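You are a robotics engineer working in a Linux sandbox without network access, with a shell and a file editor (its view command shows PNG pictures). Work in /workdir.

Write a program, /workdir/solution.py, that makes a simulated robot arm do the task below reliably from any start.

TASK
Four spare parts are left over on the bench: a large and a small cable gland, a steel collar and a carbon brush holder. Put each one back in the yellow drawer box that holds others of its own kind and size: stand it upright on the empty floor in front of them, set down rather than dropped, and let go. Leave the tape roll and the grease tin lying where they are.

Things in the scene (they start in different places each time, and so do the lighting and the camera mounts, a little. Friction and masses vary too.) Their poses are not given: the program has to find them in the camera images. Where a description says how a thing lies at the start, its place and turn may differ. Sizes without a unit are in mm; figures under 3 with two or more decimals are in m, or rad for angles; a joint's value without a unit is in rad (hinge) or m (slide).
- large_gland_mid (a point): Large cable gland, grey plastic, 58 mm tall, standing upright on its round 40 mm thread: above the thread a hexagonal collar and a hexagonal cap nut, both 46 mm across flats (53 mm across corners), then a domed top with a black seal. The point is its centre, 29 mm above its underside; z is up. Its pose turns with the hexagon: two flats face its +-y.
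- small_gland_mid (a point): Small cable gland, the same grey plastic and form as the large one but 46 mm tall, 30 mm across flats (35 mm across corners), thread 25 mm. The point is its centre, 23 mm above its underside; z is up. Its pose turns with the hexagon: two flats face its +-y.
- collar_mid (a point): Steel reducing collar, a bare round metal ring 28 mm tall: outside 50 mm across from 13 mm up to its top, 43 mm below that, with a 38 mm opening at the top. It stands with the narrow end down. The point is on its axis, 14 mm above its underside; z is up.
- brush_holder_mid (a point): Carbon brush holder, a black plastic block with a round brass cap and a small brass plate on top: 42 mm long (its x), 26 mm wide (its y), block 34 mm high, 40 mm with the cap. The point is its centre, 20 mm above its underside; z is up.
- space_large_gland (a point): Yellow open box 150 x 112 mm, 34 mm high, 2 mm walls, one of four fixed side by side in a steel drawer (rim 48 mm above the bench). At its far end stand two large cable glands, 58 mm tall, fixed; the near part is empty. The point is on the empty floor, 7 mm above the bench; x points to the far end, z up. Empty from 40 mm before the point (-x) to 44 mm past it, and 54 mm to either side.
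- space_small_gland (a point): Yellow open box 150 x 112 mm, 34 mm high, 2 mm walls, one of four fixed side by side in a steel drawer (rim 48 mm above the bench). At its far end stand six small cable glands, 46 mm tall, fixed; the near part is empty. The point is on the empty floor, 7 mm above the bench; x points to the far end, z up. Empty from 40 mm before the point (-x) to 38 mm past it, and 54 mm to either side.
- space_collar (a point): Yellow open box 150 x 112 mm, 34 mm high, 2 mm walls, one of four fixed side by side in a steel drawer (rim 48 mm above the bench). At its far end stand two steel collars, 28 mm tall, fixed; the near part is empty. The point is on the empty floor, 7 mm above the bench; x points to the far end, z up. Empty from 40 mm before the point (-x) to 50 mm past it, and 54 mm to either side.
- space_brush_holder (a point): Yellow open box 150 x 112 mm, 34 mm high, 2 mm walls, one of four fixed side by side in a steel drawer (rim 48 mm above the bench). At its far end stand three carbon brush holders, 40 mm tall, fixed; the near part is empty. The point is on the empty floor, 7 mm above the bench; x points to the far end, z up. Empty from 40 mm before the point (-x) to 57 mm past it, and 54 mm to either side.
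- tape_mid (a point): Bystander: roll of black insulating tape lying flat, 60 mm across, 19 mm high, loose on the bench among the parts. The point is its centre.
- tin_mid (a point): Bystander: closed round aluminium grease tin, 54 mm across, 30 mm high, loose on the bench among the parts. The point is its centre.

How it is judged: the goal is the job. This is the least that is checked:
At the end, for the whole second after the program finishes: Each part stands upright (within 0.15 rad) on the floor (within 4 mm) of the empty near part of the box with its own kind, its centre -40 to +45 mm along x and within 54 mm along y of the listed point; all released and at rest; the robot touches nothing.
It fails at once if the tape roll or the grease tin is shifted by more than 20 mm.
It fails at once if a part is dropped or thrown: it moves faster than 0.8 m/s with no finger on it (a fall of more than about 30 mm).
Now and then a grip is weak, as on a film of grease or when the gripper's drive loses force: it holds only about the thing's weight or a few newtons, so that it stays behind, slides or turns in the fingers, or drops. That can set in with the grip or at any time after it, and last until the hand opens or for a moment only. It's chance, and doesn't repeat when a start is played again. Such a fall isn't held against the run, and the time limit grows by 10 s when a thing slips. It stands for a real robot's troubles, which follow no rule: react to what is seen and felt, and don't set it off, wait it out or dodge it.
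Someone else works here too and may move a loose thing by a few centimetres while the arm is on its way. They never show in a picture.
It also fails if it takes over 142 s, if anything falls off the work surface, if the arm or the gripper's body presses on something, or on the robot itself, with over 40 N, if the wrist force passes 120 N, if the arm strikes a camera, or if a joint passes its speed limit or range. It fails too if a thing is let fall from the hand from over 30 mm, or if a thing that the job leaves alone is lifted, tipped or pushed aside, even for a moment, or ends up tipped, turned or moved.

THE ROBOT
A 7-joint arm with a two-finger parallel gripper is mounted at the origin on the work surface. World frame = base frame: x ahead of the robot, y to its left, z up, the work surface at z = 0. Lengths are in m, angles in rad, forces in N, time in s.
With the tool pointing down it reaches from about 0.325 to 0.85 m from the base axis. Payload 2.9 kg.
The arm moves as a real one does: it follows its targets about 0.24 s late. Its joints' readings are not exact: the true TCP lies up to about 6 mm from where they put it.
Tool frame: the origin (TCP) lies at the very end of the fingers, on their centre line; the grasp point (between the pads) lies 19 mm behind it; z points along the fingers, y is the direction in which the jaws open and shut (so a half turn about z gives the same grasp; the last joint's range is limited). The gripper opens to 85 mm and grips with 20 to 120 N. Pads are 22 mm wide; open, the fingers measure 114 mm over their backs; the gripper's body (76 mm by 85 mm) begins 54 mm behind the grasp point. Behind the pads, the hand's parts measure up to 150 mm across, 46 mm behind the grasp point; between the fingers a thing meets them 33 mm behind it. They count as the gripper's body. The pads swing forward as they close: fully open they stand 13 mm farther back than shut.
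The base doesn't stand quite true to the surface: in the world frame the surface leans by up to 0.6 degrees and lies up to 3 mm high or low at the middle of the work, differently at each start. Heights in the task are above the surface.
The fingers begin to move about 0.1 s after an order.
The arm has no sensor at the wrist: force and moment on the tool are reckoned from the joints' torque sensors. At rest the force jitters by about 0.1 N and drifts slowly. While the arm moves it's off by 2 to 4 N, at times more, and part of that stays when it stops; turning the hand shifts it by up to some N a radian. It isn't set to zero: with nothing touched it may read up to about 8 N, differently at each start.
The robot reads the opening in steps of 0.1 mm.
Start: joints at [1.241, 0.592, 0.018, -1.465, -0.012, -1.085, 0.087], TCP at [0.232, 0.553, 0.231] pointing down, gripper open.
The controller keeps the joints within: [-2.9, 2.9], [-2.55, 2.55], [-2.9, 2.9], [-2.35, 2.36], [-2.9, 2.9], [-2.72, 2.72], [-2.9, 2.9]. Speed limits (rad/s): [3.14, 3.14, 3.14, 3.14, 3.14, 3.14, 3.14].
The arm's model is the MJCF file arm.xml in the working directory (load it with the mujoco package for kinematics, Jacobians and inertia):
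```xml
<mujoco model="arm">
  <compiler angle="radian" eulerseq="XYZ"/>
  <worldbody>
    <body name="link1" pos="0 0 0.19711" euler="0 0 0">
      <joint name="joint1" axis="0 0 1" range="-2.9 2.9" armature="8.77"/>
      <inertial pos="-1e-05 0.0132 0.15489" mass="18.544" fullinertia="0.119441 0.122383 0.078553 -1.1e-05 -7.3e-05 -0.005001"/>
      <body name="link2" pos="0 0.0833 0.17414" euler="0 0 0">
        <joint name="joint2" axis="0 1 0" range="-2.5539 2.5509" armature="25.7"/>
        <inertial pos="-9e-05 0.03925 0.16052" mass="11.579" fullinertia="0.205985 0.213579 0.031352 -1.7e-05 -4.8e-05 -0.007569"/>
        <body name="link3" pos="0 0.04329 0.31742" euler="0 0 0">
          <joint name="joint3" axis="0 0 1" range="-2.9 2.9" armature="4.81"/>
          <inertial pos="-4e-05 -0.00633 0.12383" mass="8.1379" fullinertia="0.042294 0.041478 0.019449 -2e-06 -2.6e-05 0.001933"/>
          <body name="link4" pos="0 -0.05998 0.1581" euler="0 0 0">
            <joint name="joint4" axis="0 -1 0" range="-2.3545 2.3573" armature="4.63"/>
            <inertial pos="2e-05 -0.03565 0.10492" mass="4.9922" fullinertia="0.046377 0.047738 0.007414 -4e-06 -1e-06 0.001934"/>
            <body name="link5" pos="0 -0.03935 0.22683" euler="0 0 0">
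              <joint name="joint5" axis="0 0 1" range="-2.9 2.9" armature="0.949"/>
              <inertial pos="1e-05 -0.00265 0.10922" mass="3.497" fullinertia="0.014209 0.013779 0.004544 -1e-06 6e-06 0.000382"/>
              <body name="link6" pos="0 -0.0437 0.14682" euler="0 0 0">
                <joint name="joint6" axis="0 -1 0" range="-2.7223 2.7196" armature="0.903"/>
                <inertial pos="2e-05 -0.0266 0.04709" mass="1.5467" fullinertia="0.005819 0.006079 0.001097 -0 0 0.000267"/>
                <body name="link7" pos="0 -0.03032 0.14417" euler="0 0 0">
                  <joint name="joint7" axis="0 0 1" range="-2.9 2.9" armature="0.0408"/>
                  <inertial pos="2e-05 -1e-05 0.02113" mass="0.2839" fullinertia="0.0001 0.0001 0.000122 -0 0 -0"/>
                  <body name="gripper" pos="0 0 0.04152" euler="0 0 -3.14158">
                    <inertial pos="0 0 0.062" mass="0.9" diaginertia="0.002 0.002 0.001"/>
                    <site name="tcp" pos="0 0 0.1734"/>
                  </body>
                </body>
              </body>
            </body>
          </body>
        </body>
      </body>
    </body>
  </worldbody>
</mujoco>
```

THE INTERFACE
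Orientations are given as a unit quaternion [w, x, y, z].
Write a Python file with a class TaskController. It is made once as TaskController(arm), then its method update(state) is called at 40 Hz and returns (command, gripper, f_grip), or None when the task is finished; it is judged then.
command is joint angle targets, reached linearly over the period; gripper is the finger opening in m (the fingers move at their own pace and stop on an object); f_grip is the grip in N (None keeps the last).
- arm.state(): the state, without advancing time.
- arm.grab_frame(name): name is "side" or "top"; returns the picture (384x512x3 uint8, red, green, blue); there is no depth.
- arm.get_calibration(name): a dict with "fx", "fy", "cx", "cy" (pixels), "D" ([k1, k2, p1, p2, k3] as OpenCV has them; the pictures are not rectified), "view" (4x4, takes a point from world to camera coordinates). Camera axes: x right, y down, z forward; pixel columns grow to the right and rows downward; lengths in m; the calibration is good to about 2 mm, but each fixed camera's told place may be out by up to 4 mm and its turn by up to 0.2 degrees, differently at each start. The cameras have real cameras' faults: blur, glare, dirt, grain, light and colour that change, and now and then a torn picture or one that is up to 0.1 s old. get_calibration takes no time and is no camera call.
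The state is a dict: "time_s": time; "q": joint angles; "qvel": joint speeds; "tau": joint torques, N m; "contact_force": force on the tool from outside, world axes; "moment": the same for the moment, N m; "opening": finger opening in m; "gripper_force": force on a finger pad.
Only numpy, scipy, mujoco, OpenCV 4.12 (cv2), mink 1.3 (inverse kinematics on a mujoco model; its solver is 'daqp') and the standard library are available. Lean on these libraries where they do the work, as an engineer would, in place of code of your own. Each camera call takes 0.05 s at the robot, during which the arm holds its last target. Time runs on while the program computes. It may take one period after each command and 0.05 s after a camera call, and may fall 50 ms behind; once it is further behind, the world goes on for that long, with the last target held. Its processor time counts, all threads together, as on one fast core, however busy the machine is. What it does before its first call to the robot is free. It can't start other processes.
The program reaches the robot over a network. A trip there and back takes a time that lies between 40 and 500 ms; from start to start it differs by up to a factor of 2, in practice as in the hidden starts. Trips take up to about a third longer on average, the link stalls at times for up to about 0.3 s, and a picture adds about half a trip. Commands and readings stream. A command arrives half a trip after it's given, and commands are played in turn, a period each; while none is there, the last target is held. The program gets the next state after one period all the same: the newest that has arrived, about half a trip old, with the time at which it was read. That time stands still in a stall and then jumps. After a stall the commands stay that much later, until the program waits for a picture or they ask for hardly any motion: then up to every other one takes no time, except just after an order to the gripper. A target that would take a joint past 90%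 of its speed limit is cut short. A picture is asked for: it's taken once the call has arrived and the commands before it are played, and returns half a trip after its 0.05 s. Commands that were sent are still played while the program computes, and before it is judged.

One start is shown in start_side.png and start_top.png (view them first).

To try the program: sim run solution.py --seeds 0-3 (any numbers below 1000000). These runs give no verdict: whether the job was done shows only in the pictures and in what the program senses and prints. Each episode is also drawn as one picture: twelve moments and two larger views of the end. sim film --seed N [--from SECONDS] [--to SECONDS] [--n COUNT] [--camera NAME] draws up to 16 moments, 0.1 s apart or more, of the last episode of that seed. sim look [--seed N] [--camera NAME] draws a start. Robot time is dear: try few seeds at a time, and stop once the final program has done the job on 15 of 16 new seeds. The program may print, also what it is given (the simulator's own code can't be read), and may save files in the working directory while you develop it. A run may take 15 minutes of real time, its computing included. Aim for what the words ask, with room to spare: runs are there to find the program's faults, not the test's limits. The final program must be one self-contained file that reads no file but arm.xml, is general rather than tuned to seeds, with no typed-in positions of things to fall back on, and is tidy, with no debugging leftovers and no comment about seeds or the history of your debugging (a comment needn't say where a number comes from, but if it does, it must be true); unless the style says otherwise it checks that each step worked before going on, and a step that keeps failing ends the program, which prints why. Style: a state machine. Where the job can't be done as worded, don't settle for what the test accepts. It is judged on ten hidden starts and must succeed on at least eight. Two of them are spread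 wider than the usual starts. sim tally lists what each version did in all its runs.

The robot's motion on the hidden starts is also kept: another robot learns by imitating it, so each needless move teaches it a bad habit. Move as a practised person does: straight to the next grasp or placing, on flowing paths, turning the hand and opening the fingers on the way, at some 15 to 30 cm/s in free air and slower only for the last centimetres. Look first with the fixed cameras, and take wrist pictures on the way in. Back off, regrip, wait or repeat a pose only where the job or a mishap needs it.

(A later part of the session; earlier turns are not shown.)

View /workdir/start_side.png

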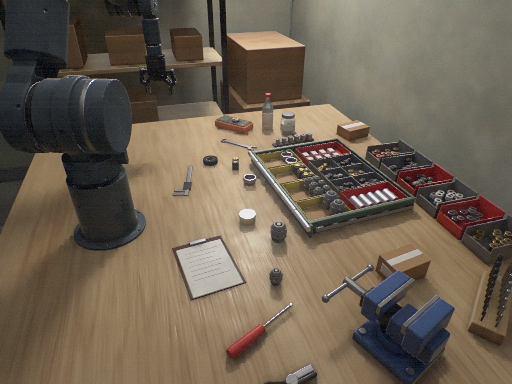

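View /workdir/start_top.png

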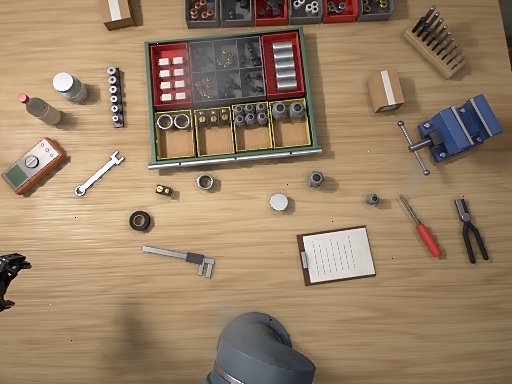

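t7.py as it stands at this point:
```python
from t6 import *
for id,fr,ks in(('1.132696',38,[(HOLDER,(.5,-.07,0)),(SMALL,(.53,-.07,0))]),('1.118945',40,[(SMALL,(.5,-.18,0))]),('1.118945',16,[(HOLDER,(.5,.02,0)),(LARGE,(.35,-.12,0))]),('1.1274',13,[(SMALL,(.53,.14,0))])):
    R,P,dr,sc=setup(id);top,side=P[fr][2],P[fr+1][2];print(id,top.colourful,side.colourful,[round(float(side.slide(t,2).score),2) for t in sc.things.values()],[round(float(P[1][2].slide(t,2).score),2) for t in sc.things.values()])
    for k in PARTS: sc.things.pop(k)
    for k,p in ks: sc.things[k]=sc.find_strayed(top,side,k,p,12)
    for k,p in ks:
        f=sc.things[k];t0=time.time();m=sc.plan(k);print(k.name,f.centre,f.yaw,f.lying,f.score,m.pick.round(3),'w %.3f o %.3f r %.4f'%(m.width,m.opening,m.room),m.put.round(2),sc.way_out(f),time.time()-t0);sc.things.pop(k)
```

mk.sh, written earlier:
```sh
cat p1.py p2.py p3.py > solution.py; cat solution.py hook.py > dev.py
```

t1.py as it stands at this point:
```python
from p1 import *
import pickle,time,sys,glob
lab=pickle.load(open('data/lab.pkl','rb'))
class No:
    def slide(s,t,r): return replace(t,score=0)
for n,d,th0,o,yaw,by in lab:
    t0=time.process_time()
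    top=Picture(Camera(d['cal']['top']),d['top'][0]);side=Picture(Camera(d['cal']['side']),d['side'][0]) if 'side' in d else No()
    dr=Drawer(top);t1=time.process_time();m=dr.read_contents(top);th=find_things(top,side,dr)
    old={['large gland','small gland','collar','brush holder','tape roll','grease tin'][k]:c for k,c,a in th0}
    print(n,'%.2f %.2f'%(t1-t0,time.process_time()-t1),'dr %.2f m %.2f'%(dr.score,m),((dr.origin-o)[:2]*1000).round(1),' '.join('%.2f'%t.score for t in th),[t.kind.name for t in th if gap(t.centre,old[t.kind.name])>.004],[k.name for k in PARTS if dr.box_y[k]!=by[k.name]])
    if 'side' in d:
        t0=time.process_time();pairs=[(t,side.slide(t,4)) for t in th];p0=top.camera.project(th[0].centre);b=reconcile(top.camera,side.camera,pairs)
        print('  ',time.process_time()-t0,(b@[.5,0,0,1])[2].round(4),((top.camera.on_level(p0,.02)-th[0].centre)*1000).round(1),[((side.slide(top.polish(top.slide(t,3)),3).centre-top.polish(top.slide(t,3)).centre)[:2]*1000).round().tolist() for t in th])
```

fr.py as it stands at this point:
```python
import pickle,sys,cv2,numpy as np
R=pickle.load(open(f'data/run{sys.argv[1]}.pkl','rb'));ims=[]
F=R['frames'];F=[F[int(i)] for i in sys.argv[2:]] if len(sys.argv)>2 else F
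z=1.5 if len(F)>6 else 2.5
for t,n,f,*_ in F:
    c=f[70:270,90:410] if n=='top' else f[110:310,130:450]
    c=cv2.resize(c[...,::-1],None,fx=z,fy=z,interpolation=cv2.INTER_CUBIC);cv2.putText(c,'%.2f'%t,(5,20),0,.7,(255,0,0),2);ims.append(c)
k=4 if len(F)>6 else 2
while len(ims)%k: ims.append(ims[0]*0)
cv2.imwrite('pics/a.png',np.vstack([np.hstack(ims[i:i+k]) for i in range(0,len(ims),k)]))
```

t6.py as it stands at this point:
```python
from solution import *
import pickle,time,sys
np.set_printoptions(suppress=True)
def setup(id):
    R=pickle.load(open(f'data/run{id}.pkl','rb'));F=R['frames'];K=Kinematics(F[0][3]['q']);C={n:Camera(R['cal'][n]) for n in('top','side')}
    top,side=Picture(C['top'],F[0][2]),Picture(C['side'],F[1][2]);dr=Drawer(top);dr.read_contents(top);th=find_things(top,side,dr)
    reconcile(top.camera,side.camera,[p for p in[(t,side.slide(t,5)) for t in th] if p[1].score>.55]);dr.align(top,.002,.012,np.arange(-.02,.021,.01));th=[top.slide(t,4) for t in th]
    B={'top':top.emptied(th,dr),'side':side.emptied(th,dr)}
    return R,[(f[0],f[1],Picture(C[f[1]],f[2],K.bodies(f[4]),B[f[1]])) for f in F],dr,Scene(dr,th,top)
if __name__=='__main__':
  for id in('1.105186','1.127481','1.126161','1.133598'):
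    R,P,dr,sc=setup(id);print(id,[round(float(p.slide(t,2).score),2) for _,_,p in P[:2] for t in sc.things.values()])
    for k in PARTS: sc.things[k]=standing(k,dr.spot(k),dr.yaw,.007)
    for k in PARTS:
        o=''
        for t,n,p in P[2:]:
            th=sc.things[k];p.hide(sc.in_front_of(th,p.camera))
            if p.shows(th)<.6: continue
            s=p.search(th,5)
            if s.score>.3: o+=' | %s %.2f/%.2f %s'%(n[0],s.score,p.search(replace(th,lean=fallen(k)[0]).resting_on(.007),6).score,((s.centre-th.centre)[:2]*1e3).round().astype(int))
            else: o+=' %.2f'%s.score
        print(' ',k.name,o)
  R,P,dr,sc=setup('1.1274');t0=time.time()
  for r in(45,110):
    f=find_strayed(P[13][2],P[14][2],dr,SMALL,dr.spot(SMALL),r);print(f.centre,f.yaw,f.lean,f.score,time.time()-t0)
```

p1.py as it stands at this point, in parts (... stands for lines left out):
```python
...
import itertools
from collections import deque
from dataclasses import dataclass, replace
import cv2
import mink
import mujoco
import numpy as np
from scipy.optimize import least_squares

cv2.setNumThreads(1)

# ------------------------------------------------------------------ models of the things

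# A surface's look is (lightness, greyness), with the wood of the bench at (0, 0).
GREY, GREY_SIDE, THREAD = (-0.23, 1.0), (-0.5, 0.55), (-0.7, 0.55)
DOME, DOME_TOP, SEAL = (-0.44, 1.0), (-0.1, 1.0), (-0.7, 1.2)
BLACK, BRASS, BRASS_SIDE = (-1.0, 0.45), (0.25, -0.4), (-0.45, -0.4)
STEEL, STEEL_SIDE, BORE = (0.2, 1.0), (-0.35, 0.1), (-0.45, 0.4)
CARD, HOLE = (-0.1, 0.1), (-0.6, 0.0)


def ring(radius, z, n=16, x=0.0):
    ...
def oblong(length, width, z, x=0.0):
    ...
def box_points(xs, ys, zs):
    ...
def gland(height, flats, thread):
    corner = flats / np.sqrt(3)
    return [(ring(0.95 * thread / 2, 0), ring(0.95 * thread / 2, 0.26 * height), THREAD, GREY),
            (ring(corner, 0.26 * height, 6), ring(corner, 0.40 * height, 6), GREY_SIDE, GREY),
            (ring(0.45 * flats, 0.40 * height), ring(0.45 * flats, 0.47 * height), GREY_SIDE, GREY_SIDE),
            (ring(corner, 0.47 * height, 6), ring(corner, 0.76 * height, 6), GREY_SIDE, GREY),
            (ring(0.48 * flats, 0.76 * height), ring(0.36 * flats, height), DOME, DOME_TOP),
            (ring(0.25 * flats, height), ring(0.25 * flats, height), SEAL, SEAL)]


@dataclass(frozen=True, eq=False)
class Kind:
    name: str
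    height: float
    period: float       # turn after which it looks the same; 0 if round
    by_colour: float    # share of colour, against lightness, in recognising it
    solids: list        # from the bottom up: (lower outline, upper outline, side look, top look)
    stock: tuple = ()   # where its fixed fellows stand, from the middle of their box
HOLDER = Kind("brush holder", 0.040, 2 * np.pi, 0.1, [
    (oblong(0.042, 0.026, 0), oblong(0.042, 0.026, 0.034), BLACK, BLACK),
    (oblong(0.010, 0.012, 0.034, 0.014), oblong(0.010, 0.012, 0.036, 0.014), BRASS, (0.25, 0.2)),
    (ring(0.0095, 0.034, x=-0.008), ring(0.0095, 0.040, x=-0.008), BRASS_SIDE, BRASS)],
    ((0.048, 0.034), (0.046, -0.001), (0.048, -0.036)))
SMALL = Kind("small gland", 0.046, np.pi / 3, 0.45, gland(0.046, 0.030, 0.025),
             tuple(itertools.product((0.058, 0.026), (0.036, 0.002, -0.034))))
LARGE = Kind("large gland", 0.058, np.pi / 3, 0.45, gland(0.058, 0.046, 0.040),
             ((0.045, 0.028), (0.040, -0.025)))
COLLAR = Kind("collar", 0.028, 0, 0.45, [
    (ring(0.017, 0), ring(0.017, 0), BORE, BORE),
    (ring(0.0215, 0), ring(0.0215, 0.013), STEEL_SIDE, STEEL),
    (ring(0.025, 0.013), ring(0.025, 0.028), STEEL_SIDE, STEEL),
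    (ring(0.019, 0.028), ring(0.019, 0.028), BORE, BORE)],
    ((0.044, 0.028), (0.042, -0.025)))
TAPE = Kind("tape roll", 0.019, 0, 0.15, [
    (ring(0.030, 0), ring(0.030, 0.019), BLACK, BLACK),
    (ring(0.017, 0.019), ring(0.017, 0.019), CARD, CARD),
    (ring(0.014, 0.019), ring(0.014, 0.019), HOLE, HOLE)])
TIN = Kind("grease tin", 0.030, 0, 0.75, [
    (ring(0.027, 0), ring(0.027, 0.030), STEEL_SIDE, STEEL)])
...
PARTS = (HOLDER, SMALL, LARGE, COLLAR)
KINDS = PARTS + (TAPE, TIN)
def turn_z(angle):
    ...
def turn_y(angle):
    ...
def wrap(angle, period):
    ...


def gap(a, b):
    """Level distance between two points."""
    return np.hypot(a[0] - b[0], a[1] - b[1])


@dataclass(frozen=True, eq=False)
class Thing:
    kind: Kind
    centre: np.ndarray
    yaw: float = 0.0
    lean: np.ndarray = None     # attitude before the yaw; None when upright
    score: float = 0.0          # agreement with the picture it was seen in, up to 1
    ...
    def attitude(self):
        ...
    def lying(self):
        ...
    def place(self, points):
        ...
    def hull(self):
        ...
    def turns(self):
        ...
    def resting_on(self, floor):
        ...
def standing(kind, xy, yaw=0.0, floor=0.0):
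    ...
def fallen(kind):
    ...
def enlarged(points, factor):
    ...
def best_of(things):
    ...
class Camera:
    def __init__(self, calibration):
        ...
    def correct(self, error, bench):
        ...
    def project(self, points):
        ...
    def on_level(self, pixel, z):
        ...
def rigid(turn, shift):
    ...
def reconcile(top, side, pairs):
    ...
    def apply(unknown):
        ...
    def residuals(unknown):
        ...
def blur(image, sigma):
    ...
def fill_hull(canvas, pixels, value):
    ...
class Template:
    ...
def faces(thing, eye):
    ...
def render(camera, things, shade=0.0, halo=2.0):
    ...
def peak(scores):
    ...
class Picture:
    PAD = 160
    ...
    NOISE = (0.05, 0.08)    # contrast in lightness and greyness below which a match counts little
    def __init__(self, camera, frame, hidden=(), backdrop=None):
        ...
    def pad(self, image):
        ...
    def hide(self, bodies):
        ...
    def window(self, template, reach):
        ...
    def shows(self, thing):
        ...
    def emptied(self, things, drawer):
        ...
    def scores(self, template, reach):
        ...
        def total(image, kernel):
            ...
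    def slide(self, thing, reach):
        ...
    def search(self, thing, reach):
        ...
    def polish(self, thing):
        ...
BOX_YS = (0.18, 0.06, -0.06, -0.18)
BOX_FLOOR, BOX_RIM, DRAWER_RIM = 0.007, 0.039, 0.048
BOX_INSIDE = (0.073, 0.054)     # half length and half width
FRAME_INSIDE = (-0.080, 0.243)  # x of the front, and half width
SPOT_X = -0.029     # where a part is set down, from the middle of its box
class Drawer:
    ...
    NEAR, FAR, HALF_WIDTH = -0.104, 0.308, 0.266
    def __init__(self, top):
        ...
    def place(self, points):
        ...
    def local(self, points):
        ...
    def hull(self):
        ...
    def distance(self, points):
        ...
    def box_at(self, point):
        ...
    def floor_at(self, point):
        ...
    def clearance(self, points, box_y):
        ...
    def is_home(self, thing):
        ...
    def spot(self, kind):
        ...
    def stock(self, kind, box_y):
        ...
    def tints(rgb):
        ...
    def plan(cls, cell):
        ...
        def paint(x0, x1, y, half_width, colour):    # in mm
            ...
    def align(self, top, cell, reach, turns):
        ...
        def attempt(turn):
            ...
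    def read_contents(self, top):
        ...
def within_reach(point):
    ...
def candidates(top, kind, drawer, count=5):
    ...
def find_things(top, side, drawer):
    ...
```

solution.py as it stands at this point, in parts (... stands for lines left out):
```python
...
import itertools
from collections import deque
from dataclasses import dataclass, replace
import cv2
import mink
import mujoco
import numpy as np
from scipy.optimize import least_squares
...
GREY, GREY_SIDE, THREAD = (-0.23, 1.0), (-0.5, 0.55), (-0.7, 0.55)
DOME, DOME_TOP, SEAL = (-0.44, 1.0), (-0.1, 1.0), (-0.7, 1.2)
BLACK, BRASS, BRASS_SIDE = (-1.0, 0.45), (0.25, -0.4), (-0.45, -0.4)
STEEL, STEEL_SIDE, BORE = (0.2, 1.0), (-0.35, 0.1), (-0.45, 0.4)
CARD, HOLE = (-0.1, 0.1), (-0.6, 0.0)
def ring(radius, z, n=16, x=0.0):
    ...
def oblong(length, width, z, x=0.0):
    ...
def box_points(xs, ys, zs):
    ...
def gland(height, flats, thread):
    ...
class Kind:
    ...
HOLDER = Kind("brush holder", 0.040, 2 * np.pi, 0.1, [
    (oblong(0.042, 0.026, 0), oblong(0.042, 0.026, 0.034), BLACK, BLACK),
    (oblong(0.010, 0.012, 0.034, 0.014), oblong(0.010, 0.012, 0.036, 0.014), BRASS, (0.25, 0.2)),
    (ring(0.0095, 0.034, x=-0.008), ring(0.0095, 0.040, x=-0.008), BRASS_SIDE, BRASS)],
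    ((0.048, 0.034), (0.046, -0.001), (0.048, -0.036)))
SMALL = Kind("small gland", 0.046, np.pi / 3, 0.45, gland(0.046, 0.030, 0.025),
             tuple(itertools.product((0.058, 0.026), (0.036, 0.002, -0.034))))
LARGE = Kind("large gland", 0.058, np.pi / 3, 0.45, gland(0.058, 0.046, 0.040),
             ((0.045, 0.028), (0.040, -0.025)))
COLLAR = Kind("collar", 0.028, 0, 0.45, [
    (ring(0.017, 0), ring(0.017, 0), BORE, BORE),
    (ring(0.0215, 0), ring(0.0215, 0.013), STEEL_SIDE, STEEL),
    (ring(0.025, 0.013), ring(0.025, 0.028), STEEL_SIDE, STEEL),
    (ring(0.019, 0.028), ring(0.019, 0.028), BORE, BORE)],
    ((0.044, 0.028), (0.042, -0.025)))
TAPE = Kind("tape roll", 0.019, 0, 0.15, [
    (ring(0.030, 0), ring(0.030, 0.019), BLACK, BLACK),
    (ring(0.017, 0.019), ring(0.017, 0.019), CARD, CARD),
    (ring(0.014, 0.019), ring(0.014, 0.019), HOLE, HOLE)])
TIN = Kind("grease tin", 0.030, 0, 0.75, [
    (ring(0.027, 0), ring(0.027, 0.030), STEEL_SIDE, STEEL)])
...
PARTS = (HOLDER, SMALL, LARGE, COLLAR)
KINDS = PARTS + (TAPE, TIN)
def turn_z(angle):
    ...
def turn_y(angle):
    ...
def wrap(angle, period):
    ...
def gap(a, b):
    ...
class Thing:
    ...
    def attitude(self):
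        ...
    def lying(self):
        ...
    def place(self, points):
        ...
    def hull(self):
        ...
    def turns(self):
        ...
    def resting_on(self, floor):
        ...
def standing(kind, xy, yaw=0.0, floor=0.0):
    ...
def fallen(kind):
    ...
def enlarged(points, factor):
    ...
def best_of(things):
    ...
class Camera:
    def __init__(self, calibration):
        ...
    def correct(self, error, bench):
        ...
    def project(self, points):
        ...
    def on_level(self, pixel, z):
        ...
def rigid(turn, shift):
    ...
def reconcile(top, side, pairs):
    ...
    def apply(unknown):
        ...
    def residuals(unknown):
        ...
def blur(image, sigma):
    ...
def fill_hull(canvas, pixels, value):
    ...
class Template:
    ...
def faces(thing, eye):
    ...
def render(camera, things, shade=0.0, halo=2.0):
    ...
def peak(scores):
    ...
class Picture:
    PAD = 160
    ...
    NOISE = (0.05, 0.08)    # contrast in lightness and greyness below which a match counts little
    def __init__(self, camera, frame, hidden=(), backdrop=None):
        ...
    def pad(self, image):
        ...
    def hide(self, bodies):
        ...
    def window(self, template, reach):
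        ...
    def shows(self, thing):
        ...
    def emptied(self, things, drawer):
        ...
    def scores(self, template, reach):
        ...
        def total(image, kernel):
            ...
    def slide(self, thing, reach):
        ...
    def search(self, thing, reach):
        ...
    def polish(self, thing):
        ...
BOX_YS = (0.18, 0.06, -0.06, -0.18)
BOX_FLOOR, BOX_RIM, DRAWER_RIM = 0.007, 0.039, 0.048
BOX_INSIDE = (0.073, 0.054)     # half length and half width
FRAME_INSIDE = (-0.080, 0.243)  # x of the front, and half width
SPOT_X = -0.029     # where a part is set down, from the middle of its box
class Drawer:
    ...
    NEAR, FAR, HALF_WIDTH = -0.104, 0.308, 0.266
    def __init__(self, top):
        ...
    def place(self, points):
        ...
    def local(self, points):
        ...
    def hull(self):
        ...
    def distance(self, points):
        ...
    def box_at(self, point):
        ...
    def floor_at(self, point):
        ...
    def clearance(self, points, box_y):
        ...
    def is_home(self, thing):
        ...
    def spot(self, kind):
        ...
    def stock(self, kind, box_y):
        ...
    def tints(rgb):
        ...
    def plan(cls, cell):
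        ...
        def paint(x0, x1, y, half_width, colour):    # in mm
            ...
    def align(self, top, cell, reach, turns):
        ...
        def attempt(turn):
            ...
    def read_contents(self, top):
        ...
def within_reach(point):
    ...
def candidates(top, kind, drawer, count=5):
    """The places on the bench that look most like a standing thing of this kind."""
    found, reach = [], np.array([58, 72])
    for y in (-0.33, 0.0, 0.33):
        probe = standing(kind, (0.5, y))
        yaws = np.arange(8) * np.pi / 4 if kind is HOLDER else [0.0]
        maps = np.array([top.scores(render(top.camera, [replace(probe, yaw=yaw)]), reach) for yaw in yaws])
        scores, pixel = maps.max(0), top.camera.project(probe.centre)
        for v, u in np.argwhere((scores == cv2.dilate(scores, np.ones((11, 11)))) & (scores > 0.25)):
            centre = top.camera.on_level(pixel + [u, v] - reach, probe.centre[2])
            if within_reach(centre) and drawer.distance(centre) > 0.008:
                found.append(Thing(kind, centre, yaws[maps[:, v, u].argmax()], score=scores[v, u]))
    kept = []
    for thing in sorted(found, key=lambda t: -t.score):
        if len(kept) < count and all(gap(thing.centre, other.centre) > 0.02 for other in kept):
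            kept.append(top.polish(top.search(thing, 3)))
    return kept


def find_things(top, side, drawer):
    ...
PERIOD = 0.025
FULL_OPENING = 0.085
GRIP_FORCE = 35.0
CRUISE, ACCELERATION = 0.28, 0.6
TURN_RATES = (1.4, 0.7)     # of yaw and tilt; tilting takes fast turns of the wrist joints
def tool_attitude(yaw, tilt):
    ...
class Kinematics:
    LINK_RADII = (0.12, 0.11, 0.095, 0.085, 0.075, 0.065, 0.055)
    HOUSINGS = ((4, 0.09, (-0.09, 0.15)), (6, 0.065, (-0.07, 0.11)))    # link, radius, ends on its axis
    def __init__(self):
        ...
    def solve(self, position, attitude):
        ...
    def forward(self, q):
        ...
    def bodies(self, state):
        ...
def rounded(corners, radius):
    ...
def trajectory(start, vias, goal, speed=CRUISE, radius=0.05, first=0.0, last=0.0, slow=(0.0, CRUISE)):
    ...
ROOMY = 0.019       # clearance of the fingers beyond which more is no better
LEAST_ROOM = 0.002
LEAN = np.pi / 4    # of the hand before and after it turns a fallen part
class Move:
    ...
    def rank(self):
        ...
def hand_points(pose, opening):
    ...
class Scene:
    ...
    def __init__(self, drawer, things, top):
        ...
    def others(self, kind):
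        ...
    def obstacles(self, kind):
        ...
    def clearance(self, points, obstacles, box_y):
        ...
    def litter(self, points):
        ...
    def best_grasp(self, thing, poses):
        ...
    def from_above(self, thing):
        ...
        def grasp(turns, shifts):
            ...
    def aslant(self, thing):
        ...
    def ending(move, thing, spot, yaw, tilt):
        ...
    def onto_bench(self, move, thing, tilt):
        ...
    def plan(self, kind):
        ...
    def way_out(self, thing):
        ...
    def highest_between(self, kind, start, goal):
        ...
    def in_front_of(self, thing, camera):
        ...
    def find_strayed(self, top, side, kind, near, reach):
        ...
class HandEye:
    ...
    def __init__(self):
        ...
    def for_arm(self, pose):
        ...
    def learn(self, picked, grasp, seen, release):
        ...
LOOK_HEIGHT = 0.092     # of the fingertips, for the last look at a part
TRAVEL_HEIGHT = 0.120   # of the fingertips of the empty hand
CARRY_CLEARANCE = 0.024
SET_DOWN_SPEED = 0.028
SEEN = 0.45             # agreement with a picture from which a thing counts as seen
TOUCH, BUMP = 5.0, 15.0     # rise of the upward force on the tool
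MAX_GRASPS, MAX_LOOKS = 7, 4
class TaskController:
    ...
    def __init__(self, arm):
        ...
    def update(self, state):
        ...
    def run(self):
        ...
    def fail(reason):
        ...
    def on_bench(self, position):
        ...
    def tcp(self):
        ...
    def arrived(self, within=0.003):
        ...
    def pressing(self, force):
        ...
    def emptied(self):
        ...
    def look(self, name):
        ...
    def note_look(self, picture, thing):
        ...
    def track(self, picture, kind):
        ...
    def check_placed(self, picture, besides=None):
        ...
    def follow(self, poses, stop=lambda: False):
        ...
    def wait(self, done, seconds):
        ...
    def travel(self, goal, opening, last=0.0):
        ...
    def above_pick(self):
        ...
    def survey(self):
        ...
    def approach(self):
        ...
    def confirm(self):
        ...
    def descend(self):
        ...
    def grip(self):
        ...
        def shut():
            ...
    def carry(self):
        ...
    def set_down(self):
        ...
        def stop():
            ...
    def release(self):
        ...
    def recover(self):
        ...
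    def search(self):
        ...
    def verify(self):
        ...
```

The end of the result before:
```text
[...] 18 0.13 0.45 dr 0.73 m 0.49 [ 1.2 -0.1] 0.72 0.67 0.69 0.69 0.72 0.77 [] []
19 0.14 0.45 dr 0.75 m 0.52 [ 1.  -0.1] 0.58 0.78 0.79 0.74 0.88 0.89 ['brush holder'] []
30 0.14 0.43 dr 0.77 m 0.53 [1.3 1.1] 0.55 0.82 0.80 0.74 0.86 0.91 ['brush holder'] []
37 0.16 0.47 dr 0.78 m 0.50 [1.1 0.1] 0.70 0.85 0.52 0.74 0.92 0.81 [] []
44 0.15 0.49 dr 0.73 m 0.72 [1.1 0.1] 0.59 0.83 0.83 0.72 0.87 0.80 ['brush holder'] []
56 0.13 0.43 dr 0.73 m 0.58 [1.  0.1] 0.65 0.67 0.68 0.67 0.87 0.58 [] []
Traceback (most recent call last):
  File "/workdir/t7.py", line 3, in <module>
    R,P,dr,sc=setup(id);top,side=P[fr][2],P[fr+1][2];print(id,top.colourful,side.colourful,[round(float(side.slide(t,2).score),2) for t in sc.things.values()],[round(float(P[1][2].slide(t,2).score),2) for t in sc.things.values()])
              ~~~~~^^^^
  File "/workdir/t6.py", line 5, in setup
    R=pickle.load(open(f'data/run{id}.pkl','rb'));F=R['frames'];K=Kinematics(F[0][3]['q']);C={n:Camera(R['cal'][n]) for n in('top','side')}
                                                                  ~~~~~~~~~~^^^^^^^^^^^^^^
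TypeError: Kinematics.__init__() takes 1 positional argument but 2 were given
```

```bash
cd /workdir; sed -i "s/Kinematics(F\[0\]\[3\]\['q'\])/Kinematics()/" t6.py; python3 t7.py; cat > t8.py <<'E'
from solution import *
import pickle
lab=pickle.load(open('data/lab.pkl','rb'));row=[]
for n,d,th,*_ in lab:
  if n in(19,30,44):
    p=Picture(Camera(d['cal']['top']),d['top'][0]);cs=candidates(p,HOLDER,Drawer(p));tr=p.polish(p.search(standing(HOLDER,th[3][1]),2))
    print(n,tr.centre.round(3),tr.score,[(c.centre[:2].round(3),round(c.score,2)) for c in cs])
    for t in (tr,cs[0]):
        c=np.rint(p.camera.project(t.centre)).astype(int)-14
        im=cv2.resize(p.rgb[c[1]:c[1]+28,c[0]:c[0]+28],None,fx=8,fy=8,interpolation=cv2.INTER_CUBIC)
        for s in t.kind.solids: cv2.polylines(im,[((p.camera.project(t.place(s[1]))-c+.5)*8).astype(np.int32)],True,(0,255,0))
        row.append(im)
cv2.imwrite('pics/a.png',np.clip(np.hstack(row),0,255).astype(np.uint8)[...,::-1])
E
python3 t8.py
```

View /workdir/pics/a.png

```text
1.132696 1.0 1.0 [0.03, 0.05, 0.05, -0.06, 0.85, 0.85] [0.78, 0.82, 0.79, 0.82, 0.84, 0.87]
brush holder [ 0.49902773 -0.07113955  0.021     ] 2.3060616130611358 True 0.7314167 [ 0.499 -0.071  0.009 -0.077  0.   ] w 0.044 o 0.085 r 0.0170 [ 0.42 -0.15  0.01 -1.16  0.  ] [0. 0.] 0.0581059455871582
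small gland [ 0.53814846 -0.06589125  0.015     ] 7.708614177498777 True 0.65981996 [ 0.524 -0.065  0.009 -0.077  0.   ] w 0.047 o 0.059 r 0.0056 [ 0.44 -0.15  0.01 -0.25  0.  ] [-0.02046159  0.00157787] 0.05852031707763672
1.118945 0.58241868019104 1.0 [0.44, 0.07, 0.24, 0.19, 0.84, 0.74] [0.84, 0.66, 0.69, 0.59, 0.8, 0.6]
small gland [ 0.49420199 -0.18487756  0.015     ] 1.086396861075226 True 0.5159061 [ 0.48  -0.184  0.009 -0.047  0.   ] w 0.051 o 0.085 r 0.0130 [ 0.41 -0.18  0.01  0.03  0.  ] [-0.01417074  0.00066789] 0.05718493461608887
1.118945 0.8830443024635315 1.0 [-0.02, 0.06, 0.22, 0.16, 0.83, 0.77] [0.84, 0.66, 0.69, 0.59, 0.8, 0.6]
brush holder [0.47881639 0.02385904 0.013     ] 3.7662283311257454 True 0.7022252 [ 0.479  0.024  0.009 -0.047  0.   ] w 0.055 o 0.085 r 0.0150 [ 0.42 -0.27  0.01  0.33  0.  ] [0. 0.] 0.0567784309387207
large gland [ 0.34307844 -0.12157096  0.023     ] 5.875460640087799 True 0.60694337 [ 0.337 -0.119  0.016 -0.408  0.785] w 0.053 o 0.085 r 0.0159 [ 0.39 -0.13  0.02 -1.87 -0.79] [0. 0.] 0.03531599044799805
1.1274 1.0 1.0 [-0.01, 0.35, 0.88, 0.2, 0.84, 0.84] [0.83, 0.75, 0.89, 0.64, 0.85, 0.85]
small gland [0.52715085 0.13938689 0.022     ] 4.950913184380364 True 0.71290565 [0.527 0.139 0.016 0.073 0.   ] w 0.049 o 0.061 r 0.0060 [0.39 0.18 0.01 0.27 0.  ] [0. 0.] 0.057521820068359375
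19 [0.447 0.072 0.02 ] 0.7251546 [(array([0.455, 0.06 ]), np.float32(0.56)), (array([ 0.57 , -0.344]), np.float32(0.48)), (array([0.543, 0.445]), np.float32(0.48)), (array([ 0.477, -0.274]), np.float32(0.48)), (array([ 0.591, -0.384]), np.float32(0.45))]
30 [ 0.505 -0.285  0.02 ] 0.7245662 [(array([ 0.494, -0.289]), np.float32(0.55)), (array([ 0.425, -0.424]), np.float32(0.44)), (array([0.392, 0.402]), np.float32(0.47)), (array([0.46 , 0.196]), np.float32(0.36)), (array([ 0.44 , -0.041]), np.float32(0.4))]
44 [ 0.491 -0.197  0.02 ] 0.6770115 [(array([ 0.504, -0.212]), np.float32(0.59)), (array([0.387, 0.165]), np.float32(0.42)), (array([ 0.309, -0.174]), np.float32(0.38)), (array([ 0.455, -0.292]), np.float32(0.46)), (array([0.45 , 0.453]), np.float32(0.46))]
```

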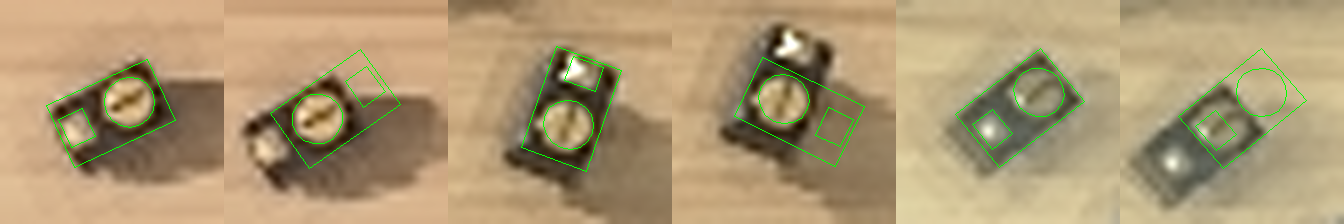

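```bash
cd /workdir; sed -i 's/top.polish(top.search(thing, 3)))$/top.polish(top.search(thing, 7 if kind is HOLDER else 3)))/; s/yaws = np.arange(8) \* np.pi \/ 4 if kind is HOLDER/yaws = probe.turns() if kind is HOLDER/' p1.py; sh mk.sh; grep -n "7 if kind" solution.py; OMP_NUM_THREADS=1 python3 t1.py | awk '/\[.[a-z]/ && !/small gland., .large/'; cat > t9.py <<'E'
from t6 import *
D=[('1.132696',8,LARGE,(.42,.034),.19),('1.132696',29,LARGE,(.428,.061),1.71),('1.118945',16,LARGE,(.344,-.119),4.67),('1.118945',19,LARGE,(.372,-.12),4.36),('1.118945',25,LARGE,(.366,-.091),1.23),('1.1274',13,SMALL,(.527,.139),4.95)]
ims=[];cache={}
for id,fr,k,xy,yaw in D:
    if id not in cache: cache[id]=setup(id)
    R,P,dr,sc=cache[id];top,side=P[fr][2],P[fr+1][2];top.halo=side.halo=3.5
    t=top.polish(Thing(k,np.r_[xy,0],yaw,fallen(k)[0]).resting_on(dr.floor_at(np.r_[xy,0])))
    print([(round(float(top.slide(replace(t,yaw=t.yaw+a),2).score),2),round(float(side.slide(replace(t,yaw=t.yaw+a),2).score),2)) for a in np.arange(4)*np.pi/2])
    col=[]
    for p in(top,side):
        T=render(p.camera,[t]);w=p.window(T,(0,0))
        a=np.vstack([np.hstack([T.channels[k]-T.covers[k]*p.backdrop[k][w],(lambda d:d-np.median(d[0]))(p.channels[k][w]-p.backdrop[k][w])]) for k in(0,1)])
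        col.append(cv2.resize(np.clip(150+120*a*np.repeat([1.3,.6],len(a)//2)[:,None],0,255).astype(np.uint8),(320,320),interpolation=cv2.INTER_CUBIC))
    ims.append(np.vstack(col))
cv2.imwrite('pics/a.png',np.hstack(ims))
E
python3 t9.py
```

View /workdir/pics/a.png

```text
523:            kept.append(top.polish(top.search(thing, 7 if kind is HOLDER else 3)))
[(0.68, 0.59), (0.61, 0.57), (0.64, 0.53), (0.59, 0.5)]
[(0.81, 0.8), (0.65, 0.61), (0.77, 0.73), (0.69, 0.65)]
[(0.66, 0.64), (0.65, 0.55), (0.63, 0.68), (0.57, 0.49)]
[(0.6, 0.68), (0.61, 0.65), (0.56, 0.74), (0.55, 0.58)]
[(0.67, 0.66), (0.52, 0.48), (0.62, 0.53), (0.6, 0.57)]
[(0.7, 0.68), (0.52, 0.55), (0.64, 0.72), (0.48, 0.54)]
```

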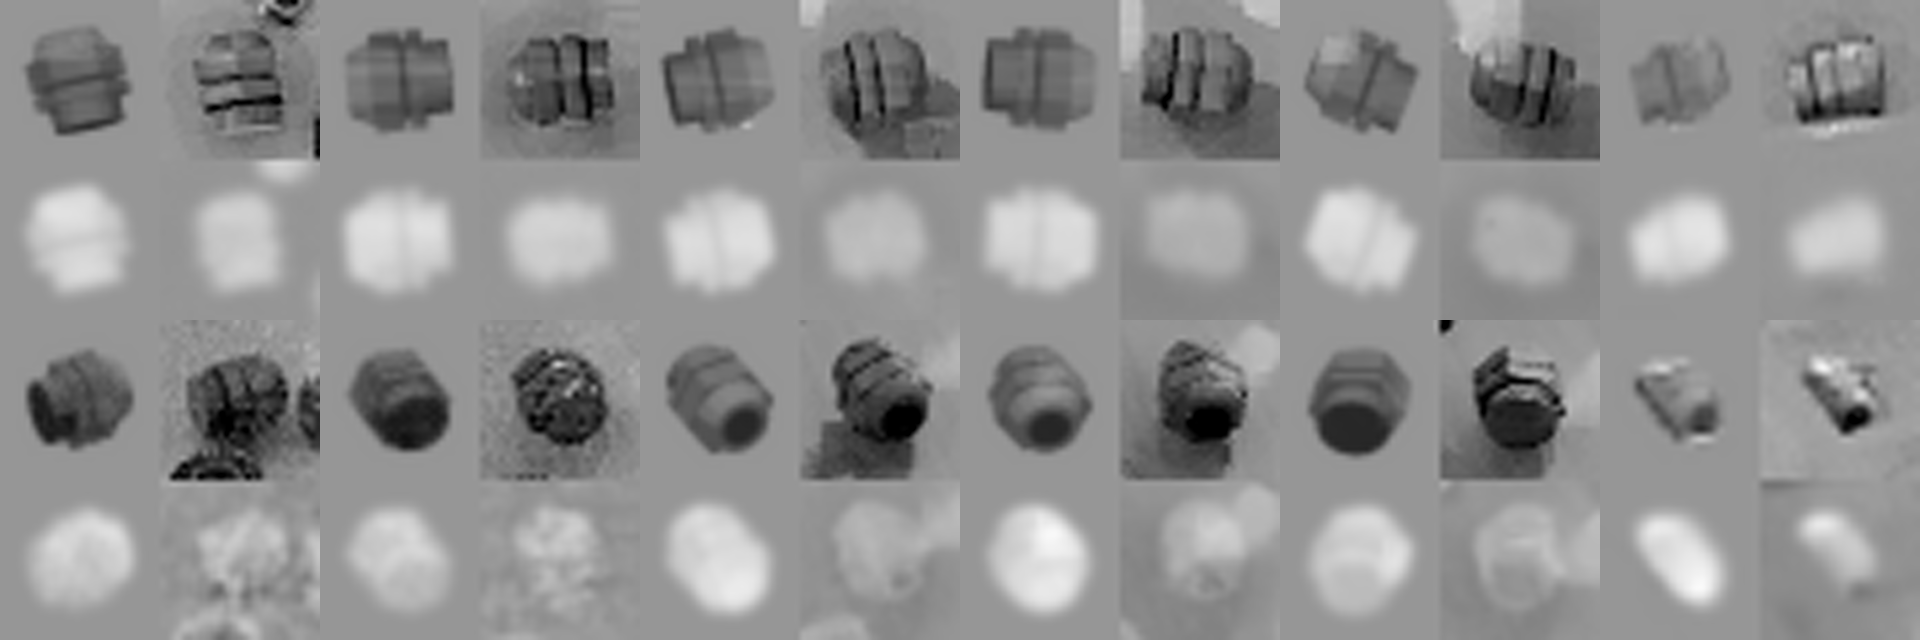

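```bash
cd /workdir; python3 - <<'E'
s=open('p1.py').read()
a=s.index("    return [(ring(0.95 * thread");b=s.index("@dataclass(frozen=True, eq=False)\nclass Kind")
s=s[:a]+'''    sections = [(0.00, 0.20, 0.48 * thread, 16, THREAD, GREY), (0.20, 0.26, 0.47 * flats, 16, GROOVE, GROOVE),
                (0.26, 0.43, corner, 6, GREY_SIDE, GREY), (0.43, 0.48, 0.49 * flats, 16, GROOVE, GROOVE),
                (0.48, 0.76, corner, 6, GREY_SIDE, GREY)]
    return [(ring(radius, low * height, n), ring(radius, high * height, n), side, top)
            for low, high, radius, n, side, top in sections] + [
        (ring(0.48 * flats, 0.76 * height), ring(0.36 * flats, height), DOME, DOME_TOP),
        (ring(0.27 * flats, height), ring(0.26 * flats, height), GROOVE, SEAL)]


'''+s[b:]
s=s.replace("GREY, GREY_SIDE, THREAD = (-0.23, 1.0), (-0.5, 0.55), (-0.7, 0.55)","GREY, GREY_SIDE, THREAD, GROOVE = (-0.23, 1.0), (-0.5, 0.55), (-0.65, 0.55), (-1.1, 0.8)").replace("(-0.44, 1.0), (-0.1, 1.0)","(-0.5, 0.9), (-0.15, 1.0)")
open('p1.py','w').write(s)
E
sh mk.sh; python3 t9.py; python3 t7.py | cut -c1-150; OMP_NUM_THREADS=1 python3 t1.py | awk '/^[0-9c]/{for(i=1;i<=NF;i++)if($i~/^0\.[0-9][0-9]$/)v[++n]=$i; a+=v[n-4];b+=v[n-3];c++} /\[.[a-z]/ && !/small gland., .large/{print} END{print a/c,b/c}'; python3 t6.py 2>&1| head -10 | cut -c1-170
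```

```text
[(0.77, 0.6), (0.64, 0.57), (0.63, 0.53), (0.57, 0.53)]
[(0.86, 0.79), (0.64, 0.61), (0.75, 0.74), (0.71, 0.66)]
[(0.72, 0.7), (0.65, 0.55), (0.61, 0.65), (0.55, 0.47)]
[(0.66, 0.75), (0.61, 0.65), (0.53, 0.71), (0.51, 0.57)]
[(0.7, 0.68), (0.48, 0.49), (0.57, 0.58), (0.61, 0.56)]
[(0.73, 0.73), (0.59, 0.59), (0.62, 0.7), (0.45, 0.53)]
1.132696 1.0 1.0 [0.03, 0.03, 0.05, -0.04, 0.85, 0.85] [0.82, 0.83, 0.78, 0.82, 0.84, 0.87]
brush holder [ 0.49903479 -0.07126304  0.021     ] 2.3055084521552978 True 0.7309003 [ 0.499 -0.071  0.009 -0.077  0.   ] w 0.044 o 0.085 r 0.0170 [ 0
small gland [ 0.53764273 -0.06558947  0.015     ] 4.676788465177847 True 0.6963795 [ 0.524 -0.065  0.009 -0.077  0.   ] w 0.047 o 0.085 r 0.0060 [ 0.4
1.118945 0.58241868019104 1.0 [0.44, 0.08, 0.22, 0.19, 0.84, 0.74] [0.84, 0.65, 0.68, 0.59, 0.8, 0.6]
small gland [ 0.49424801 -0.18562196  0.015     ] 7.440783198668499 True 0.53144574 [ 0.48  -0.185  0.009 -0.047  0.   ] w 0.051 o 0.085 r 0.0130 [ 0.
1.118945 0.8830443024635315 1.0 [-0.02, 0.08, 0.21, 0.16, 0.83, 0.77] [0.84, 0.65, 0.68, 0.59, 0.8, 0.6]
brush holder [0.47881623 0.02364345 0.013     ] 3.747381357348928 True 0.7014787 [ 0.479  0.024  0.009 -0.047  0.   ] w 0.055 o 0.085 r 0.0151 [ 0.42 
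large gland [ 0.34452573 -0.12011562  0.023     ] 4.852446519827676 True 0.72022617 [ 0.344 -0.113  0.016 -1.431  0.785] w 0.053 o 0.085 r 0.0159 [ 0.
1.1274 1.0 1.0 [0.01, 0.34, 0.87, 0.2, 0.85, 0.84] [0.84, 0.74, 0.87, 0.65, 0.85, 0.85]
small gland [0.52699722 0.13961295 0.022     ] 4.901898508018088 True 0.7397448 [0.527 0.14  0.016 0.073 0.   ] w 0.048 o 0.060 r 0.0060 [0.39 0.18 0.
37 0.12 0.47 dr 0.78 m 0.37 [1.1 0.1] 0.70 0.85 0.54 0.74 0.92 0.81 ['large gland'] []
0.765926 0.758519
1.105186 [0.79, 0.82, 0.73, 0.7, 0.89, 0.89, 0.8, 0.86, 0.8, 0.78, 0.81, 0.87]
  brush holder  | s 0.83/0.75 [-1  6] | t 0.66/0.54 [-1  4] | s 0.84/0.75 [-1  6] | t 0.67/0.52 [-1  4] | s 0.84/0.75 [-1  6] | s 0.84/0.76 [-1  6]
  small gland  0.23 0.10 | s 0.78/0.77 [ 3 10] | s 0.76/0.75 [ 3 11]
  large gland  0.07 0.07 0.03 | s 0.80/0.75 [1 1]
  collar  0.09 0.03 0.04 | s 0.77/0.54 [2 2] | s 0.77/0.55 [2 2]
1.127481 [0.72, 0.78, 0.82, 0.81, 0.88, 0.88, 0.84, 0.74, 0.87, 0.65, 0.85, 0.85]
  brush holder  | s 0.33/0.32 [-6 49] | s 0.87/0.85 [-5  8] | t 0.80/0.53 [-5  8] | s 0.88/0.87 [-5  8]
  small gland  0.15 0.04 0.09 | s 0.79/0.73 [2 5] | s 0.81/0.76 [1 4] | t 0.69/0.65 [-1  3] | s 0.82/0.78 [1 4]
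  large gland  0.02 0.01 0.22 | s 0.85/0.83 [-4  7] | t 0.75/0.70 [-4  8] | s 0.86/0.84 [-4  7] | s 0.84/0.83 [-4  6] | t 0.74/0.69 [-4  8] | t 0.76/0.71 [-4  8] | s 0.86
  collar  0.02 0.07 0.13 0.08 0.12 | s 0.89/0.71 [1 1] | t 0.84/0.49 [0 2] | s 0.90/0.69 [1 0]
```

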